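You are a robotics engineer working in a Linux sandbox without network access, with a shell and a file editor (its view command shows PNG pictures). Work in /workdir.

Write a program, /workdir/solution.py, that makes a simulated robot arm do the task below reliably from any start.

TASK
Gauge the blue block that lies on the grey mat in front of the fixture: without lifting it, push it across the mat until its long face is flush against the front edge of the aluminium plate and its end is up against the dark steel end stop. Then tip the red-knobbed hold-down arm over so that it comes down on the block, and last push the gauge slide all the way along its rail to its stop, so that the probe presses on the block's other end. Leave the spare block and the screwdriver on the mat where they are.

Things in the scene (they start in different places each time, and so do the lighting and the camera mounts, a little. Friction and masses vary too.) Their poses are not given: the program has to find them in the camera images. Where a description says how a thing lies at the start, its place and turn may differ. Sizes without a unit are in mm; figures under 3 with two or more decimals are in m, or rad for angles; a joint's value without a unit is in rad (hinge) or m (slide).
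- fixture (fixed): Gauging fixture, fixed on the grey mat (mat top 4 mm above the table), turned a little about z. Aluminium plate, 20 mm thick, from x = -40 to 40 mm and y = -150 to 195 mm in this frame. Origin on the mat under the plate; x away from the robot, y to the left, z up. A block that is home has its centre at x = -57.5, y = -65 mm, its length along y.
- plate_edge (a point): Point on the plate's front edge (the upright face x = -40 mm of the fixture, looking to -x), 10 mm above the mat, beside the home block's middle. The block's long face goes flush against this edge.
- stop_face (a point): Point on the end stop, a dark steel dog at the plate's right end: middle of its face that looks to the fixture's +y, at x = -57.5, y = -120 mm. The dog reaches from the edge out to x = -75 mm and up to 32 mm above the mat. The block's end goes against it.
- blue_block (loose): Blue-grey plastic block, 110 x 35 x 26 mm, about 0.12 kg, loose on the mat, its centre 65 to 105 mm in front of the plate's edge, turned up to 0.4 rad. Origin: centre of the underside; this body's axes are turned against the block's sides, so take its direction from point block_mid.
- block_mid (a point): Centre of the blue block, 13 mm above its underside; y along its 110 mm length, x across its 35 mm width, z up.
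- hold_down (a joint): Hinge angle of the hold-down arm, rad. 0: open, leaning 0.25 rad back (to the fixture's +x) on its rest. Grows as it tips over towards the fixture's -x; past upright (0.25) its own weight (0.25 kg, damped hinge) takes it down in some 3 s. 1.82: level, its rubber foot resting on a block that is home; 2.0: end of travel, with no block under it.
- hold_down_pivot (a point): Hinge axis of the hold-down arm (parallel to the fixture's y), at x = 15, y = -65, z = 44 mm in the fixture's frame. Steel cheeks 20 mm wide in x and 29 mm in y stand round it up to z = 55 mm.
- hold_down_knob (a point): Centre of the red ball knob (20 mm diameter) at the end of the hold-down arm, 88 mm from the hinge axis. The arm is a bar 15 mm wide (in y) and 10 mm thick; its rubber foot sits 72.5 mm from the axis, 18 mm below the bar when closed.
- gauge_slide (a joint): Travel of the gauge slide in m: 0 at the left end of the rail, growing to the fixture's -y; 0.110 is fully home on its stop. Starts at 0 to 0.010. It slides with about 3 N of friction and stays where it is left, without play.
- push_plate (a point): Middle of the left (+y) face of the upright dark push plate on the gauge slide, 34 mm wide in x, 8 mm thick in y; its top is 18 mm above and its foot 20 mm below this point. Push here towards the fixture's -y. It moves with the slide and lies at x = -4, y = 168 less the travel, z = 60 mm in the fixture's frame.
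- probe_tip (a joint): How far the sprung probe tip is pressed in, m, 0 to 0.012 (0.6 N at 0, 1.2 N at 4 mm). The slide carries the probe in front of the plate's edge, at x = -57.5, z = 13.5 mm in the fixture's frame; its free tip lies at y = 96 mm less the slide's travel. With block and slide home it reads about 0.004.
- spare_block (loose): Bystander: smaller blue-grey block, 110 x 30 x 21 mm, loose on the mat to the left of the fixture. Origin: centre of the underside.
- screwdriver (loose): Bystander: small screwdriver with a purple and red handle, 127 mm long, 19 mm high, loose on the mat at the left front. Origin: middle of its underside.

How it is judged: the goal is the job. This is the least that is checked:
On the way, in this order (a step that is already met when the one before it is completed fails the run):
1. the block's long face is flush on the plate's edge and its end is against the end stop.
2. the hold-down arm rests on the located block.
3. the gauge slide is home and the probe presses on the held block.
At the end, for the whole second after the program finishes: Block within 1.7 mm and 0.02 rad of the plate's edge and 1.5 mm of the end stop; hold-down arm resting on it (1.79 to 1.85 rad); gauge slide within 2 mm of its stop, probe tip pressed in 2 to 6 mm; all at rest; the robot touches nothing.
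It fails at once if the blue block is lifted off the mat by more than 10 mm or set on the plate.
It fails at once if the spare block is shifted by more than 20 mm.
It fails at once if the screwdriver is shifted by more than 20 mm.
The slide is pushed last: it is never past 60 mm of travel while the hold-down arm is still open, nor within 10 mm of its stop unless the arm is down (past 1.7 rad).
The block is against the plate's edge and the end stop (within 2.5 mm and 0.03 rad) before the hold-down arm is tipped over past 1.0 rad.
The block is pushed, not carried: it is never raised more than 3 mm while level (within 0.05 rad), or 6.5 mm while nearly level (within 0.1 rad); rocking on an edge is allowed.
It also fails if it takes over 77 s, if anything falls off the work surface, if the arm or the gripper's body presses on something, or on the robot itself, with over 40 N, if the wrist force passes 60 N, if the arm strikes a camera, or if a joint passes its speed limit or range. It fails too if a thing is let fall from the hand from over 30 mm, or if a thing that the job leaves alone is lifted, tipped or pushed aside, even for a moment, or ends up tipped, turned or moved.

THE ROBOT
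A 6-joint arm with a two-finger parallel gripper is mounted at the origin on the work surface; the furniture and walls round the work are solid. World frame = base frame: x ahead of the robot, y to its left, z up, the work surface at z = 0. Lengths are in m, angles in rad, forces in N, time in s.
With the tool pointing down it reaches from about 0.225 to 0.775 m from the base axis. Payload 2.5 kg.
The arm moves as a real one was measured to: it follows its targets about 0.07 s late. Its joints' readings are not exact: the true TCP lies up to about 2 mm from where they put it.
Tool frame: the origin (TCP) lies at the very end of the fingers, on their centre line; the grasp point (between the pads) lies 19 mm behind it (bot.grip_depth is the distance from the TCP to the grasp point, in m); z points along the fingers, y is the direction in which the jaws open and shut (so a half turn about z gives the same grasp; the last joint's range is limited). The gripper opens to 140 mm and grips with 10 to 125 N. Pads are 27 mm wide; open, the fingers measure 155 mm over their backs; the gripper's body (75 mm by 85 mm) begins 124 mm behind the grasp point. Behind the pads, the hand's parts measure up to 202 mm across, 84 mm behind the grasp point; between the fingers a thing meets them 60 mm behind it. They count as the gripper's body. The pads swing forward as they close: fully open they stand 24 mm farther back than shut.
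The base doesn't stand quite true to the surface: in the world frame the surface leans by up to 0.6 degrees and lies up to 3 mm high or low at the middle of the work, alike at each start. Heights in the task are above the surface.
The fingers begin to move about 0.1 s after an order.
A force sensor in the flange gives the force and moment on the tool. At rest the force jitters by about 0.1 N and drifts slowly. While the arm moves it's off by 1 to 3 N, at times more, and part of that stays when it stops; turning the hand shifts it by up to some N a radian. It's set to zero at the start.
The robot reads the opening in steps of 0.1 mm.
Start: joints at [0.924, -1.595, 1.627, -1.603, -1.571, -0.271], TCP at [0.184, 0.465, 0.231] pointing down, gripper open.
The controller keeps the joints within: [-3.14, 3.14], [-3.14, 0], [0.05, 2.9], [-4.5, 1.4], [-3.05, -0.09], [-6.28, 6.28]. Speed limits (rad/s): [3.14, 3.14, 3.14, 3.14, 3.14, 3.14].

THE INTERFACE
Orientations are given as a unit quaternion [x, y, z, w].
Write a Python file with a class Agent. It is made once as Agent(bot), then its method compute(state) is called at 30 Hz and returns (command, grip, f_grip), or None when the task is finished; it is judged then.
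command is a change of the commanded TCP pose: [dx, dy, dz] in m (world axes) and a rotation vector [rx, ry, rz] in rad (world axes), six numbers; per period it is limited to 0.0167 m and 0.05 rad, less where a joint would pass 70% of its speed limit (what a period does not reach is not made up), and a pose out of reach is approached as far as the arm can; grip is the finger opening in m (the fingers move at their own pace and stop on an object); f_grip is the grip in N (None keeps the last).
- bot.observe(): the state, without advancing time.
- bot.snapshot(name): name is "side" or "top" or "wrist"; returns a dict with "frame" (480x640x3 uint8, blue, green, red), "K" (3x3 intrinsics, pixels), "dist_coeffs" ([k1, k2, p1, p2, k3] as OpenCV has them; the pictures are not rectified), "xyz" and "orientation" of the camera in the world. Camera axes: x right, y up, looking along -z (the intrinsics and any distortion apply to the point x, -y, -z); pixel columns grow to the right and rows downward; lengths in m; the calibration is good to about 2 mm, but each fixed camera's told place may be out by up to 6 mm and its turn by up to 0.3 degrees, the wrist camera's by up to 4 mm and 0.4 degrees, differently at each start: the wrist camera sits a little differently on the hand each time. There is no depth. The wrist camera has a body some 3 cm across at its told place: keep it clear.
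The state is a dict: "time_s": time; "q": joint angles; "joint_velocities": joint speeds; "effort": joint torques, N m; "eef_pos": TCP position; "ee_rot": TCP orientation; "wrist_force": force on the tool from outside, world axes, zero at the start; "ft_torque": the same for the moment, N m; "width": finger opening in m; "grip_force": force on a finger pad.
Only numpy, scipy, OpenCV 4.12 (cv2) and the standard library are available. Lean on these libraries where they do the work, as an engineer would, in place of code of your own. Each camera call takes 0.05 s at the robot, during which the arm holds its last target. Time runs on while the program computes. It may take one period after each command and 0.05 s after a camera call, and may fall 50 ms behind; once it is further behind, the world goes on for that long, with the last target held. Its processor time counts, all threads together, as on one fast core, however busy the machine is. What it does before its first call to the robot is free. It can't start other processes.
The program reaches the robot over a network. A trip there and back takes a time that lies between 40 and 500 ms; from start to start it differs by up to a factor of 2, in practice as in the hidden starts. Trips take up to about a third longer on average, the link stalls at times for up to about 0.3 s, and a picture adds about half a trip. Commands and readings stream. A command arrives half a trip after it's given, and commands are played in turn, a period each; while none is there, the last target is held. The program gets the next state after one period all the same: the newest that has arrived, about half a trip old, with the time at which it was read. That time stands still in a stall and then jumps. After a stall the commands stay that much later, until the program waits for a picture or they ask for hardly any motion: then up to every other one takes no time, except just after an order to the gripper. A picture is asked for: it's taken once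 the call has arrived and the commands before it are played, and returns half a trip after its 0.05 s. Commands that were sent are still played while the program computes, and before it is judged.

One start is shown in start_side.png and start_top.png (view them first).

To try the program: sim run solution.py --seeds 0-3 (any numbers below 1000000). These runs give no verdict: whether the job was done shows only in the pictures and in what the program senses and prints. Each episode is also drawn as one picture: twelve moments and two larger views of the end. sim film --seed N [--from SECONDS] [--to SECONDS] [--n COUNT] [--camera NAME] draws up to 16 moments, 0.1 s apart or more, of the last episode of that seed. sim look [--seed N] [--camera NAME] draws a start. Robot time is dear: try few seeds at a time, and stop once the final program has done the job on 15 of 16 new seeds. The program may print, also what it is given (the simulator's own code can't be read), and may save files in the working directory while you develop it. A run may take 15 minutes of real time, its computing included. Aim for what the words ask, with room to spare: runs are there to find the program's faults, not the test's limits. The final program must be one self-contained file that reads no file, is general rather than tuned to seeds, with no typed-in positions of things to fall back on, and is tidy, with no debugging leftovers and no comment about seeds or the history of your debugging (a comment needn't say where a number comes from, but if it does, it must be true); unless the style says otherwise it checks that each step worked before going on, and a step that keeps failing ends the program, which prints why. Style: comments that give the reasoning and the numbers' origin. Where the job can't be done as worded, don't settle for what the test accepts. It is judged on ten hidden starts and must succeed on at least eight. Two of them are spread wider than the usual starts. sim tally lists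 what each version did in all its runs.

View /workdir/start_side.png

View /workdir/start_top.png

```bash
cd /workdir; ls -la; sim --help; sim run --help; sim look --help; sim film --help; nproc; python3 -V
```

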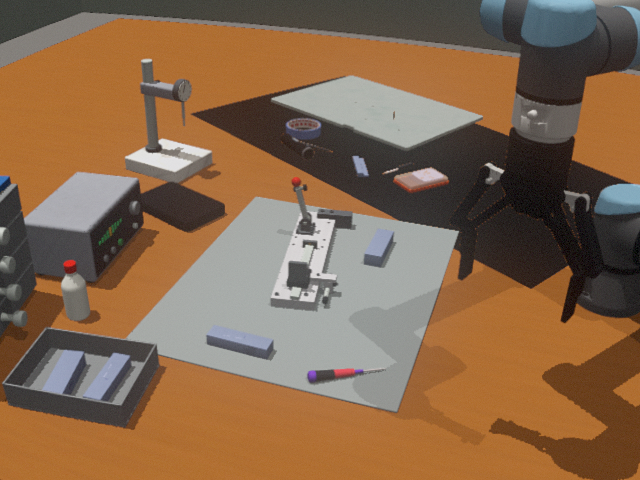

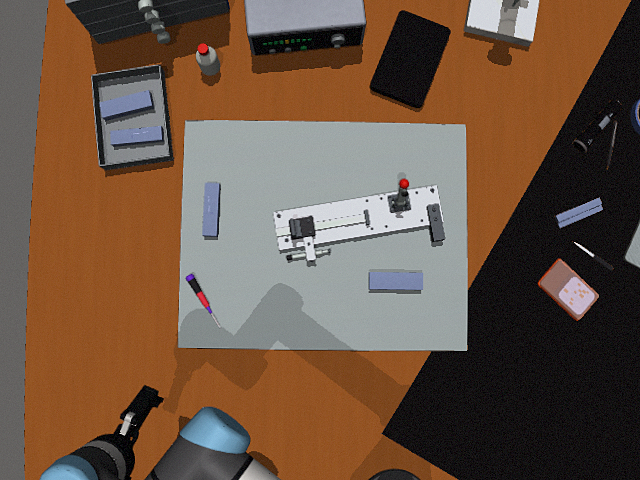

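```text
total 1056
drwxr-xr-x  3 agent agent   4096 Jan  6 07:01 .
drwxr-xr-x 23 root  root    4096 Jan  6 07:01 ..
drwxr-xr-x  2 agent agent   4096 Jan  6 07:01 pics
-rw-r--r--  1 agent agent 499885 Jan  1  1970 start_side.png
-rw-r--r--  1 agent agent 564217 Jan  1  1970 start_top.png
usage: sim [-h] {run,look,film,tally} ...

positional arguments:
  {run,look,film,tally}

options:
  -h, --help            show this help message and exit
usage: sim run [-h] [--seeds SEEDS] [--film] program

positional arguments:
  program

options:
  -h, --help     show this help message and exit
  --seeds SEEDS
  --film
usage: sim look [-h] [--seed SEED] [--camera CAMERA]

options:
  -h, --help       show this help message and exit
  --seed SEED
  --camera CAMERA
usage: sim film [-h] [--seed SEED] [--from START] [--to STOP] [--n N]
                [--camera CAMERA]

options:
  -h, --help       show this help message and exit
  --seed SEED
  --from START
  --to STOP
  --n N
  --camera CAMERA
4
Python 3.13.15
```

```bash
cd /workdir; mkdir -p dev; cat > dev/probe0.py <<'E'
import numpy as np, cv2, pickle, time, os
class Agent:
    def __init__(s, bot):
        s.bot=bot
        print(bot.grip_depth, [a for a in dir(bot) if not a.startswith('_')])
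        st=bot.observe(); print(st)
        d={}
        for n in ['top','side','wrist']:
            d[n]=bot.snapshot(n); print(n,{k:v for k,v in d[n].items() if k!='frame'}, bot.observe()['time_s'])
        d['st']=st
        i=len([f for f in os.listdir('/workdir/dev') if f.startswith('p0_')])
        pickle.dump(d,open(f'/workdir/dev/p0_{i}.pkl','wb'))
    def compute(s,st):
        return None
E
sim run dev/probe0.py --seeds 0-1; ls dev pics; sim look --seed 0 --camera wrist
```

```text
seed 0: ran (2.33 s)
  peaks (forces smoothed over 0.04 s; joint_speed as a share of its limit): {'wrist_N': 0.03, 'joint_speed': 0.0}
  printed:
    0.0188 ['IKError', 'grip_depth', 'observe', 'snapshot']
    {'time_s': 0.0, 'q': array([ 0.9237  , -1.5945  ,  1.627212, -1.6035  , -1.5708  , -0.27132 ]), 'joint_velocities': array([ 5.19353943e-04, -4.75159010e-04, -2.04894186e-03, -1.69742094e-05,
           -1.78947763e-03,  5.98647590e-04]), 'effort': array([ 1.60690471e-01, -2.22973315e+01, -2.37205867e+01, -2.64972424e+00,
            2.03755063e-02,  1.49737986e-03]), 'eef_pos': array([0.18350296, 0.46511396, 0.23119296]), 'ee_rot': array([ 8.26739015e-01,  5.62585639e-01, -3.35534777e-06,  3.07386217e-06]), 'wrist_force': array([0., 0., 0.]), 'ft_torque': array([-5.39419678e-05, -7.58980720e-04,  4.59115331e-04]), 'grip_force': 0.0, 'width': 0.139968}
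    top {'K': array([[687.35769641,   0.        , 329.06426186],
           [  0.        , 687.35769641, 239.62112353],
           [  0.        ,   0.        ,   1.        ]]), 'dist_coeffs': array([-0.16668133,  0.        ,  0.        ,  0.        ,  0.        ]), 'xyz': array([0.43707308, 0.18762807, 1.41389427]), 'orientation': array([ 0.02656982, -0.03383907, -0.70535971,  0.70754268])} 0.2667
    side {'K': array([[726.0586201 ,   0.        , 318.16543411],
           [  0.        , 726.0586201 , 234.4956108 ],
           [  0.        ,   0.        ,   1.        ]]), 'dist_coeffs': array([-0.20621378,  0.        ,  0.        ,  0.        ,  0.        ]), 'xyz': array([0.16860653, 1.27056925, 0.71915868]), 'orientation': array([-0.08470013,  0.51142806,  0.84595738, -0.12499335])} 0.5833
    wrist {'K': array([[407.97856001,   0.        , 312.50528369],
           [  0.        , 407.97856001, 241.79448394],
           [  0.        ,   0.        ,   1.        ]]), 'dist_coeffs': array([0.01495235, 0.        , 0.        , 0.        , 0.        ]), 'xyz': array([0.21361555, 0.5308721 , 0.45458663]), 'orientation': array([-0.10726759,  0.01991686, -0.185562  ,  0.97655708])} 0.9417
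seed 1: ran (1.94 s)
  peaks (forces smoothed over 0.04 s; joint_speed as a share of its limit): {'wrist_N': 0.03, 'joint_speed': 0.0}
  printed:
    0.0188 ['IKError', 'grip_depth', 'observe', 'snapshot']
    {'time_s': 0.0, 'q': array([ 0.9237  , -1.5945  ,  1.6272  , -1.6035  , -1.5708  , -0.271296]), 'joint_velocities': array([-0.00052616,  0.00026186, -0.00182595,  0.00054934,  0.00111987,
            0.00191785]), 'effort': array([ 1.61504117e-01, -2.23022516e+01, -2.37187297e+01, -2.64916703e+00,
            2.45216618e-02,  3.49058842e-03]), 'eef_pos': array([0.18350554, 0.46511737, 0.23119886]), 'ee_rot': array([8.26745766e-01, 5.62575719e-01, 2.32828652e-06, 1.15121664e-06]), 'wrist_force': array([0., 0., 0.]), 'ft_torque': array([0.00879702, 0.00586434, 0.00331481]), 'grip_force': 0.0, 'width': 0.139968}
    top {'K': array([[687.35769641,   0.        , 329.06426186],
           [  0.        , 687.35769641, 239.62112353],
           [  0.        ,   0.        ,   1.        ]]), 'dist_coeffs': array([-0.16668133,  0.        ,  0.        ,  0.        ,  0.        ]), 'xyz': array([0.43687384, 0.17689863, 1.4095031 ]), 'orientation': array([-0.0163615 ,  0.02676393,  0.71341229, -0.70004207])} 0.1583
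    side {'K': array([[726.0586201 ,   0.        , 318.16543411],
           [  0.        , 726.0586201 , 234.4956108 ],
           [  0.        ,   0.        ,   1.        ]]), 'dist_coeffs': array([-0.20621378,  0.        ,  0.        ,  0.        ,  0.        ]), 'xyz': array([0.18606038, 1.27576419, 0.74241353]), 'orientation': array([-0.07672499,  0.50442897,  0.85164158, -0.11988043])} 0.375
    wrist {'K': array([[407.97856001,   0.        , 312.50528369],
           [  0.        , 407.97856001, 241.79448394],
           [  0.        ,   0.        ,   1.        ]]), 'dist_coeffs': array([0.01495235, 0.        , 0.        , 0.        , 0.        ]), 'xyz': array([0.21361381, 0.53087302, 0.45458645]), 'orientation': array([-0.10726754,  0.01991687, -0.18556194,  0.97655709])} 0.5917
2 run
dev:
p0_0.pkl
p0_1.pkl
probe0.py

pics:
picture: /workdir/pics/look_1.png
```

View /workdir/pics/look_1.png

```bash
cd /workdir; cat > dev/v.py <<'E'
import pickle,cv2,numpy as np
from scipy.spatial.transform import Rotation as R
ims=[]
for i in range(2):
    d=pickle.load(open(f'dev/p0_{i}.pkl','rb'))
    ims.append(np.hstack([cv2.resize(d['top']['frame'][130:330,220:480],None,fx=3,fy=3,interpolation=cv2.INTER_CUBIC),cv2.resize(d['side']['frame'][150:350,190:450],None,fx=3,fy=3,interpolation=cv2.INTER_CUBIC)]))
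    Rt=R.from_quat(d['st']['ee_rot']);
    print(Rt.inv().apply(d['wrist']['xyz']-d['st']['eef_pos']),(Rt.inv()*R.from_quat(d['wrist']['orientation'])).as_matrix().round(4), Rt.as_matrix().round(3))
cv2.imwrite('dev/a.png',np.vstack(ims))
E
python3 dev/v.py
```

View /workdir/dev/a.png

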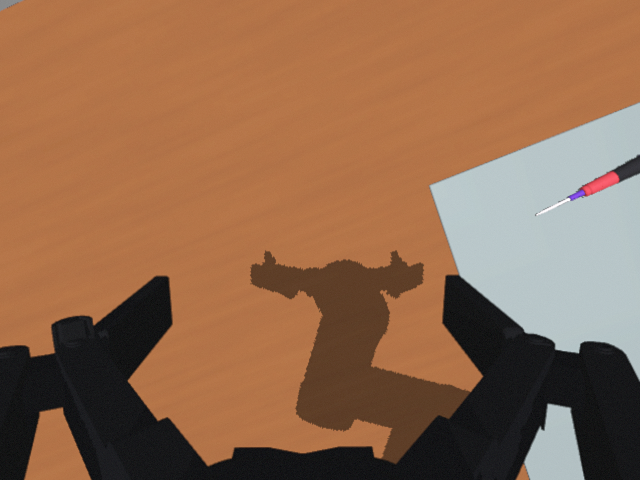

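```text
[ 0.07221766  0.0038747  -0.22338738] [[ 3.000e-04  9.762e-01  2.169e-01]
 [ 1.000e+00 -1.000e-04 -1.000e-03]
 [-9.000e-04  2.169e-01 -9.762e-01]] [[ 0.367  0.93   0.   ]
 [ 0.93  -0.367  0.   ]
 [ 0.     0.    -1.   ]]
[ 0.07221889  0.00387882 -0.22339431] [[ 3.000e-04  9.762e-01  2.169e-01]
 [ 1.000e+00 -1.000e-04 -1.000e-03]
 [-9.000e-04  2.169e-01 -9.762e-01]] [[ 0.367  0.93  -0.   ]
 [ 0.93  -0.367 -0.   ]
 [-0.     0.    -1.   ]]
```

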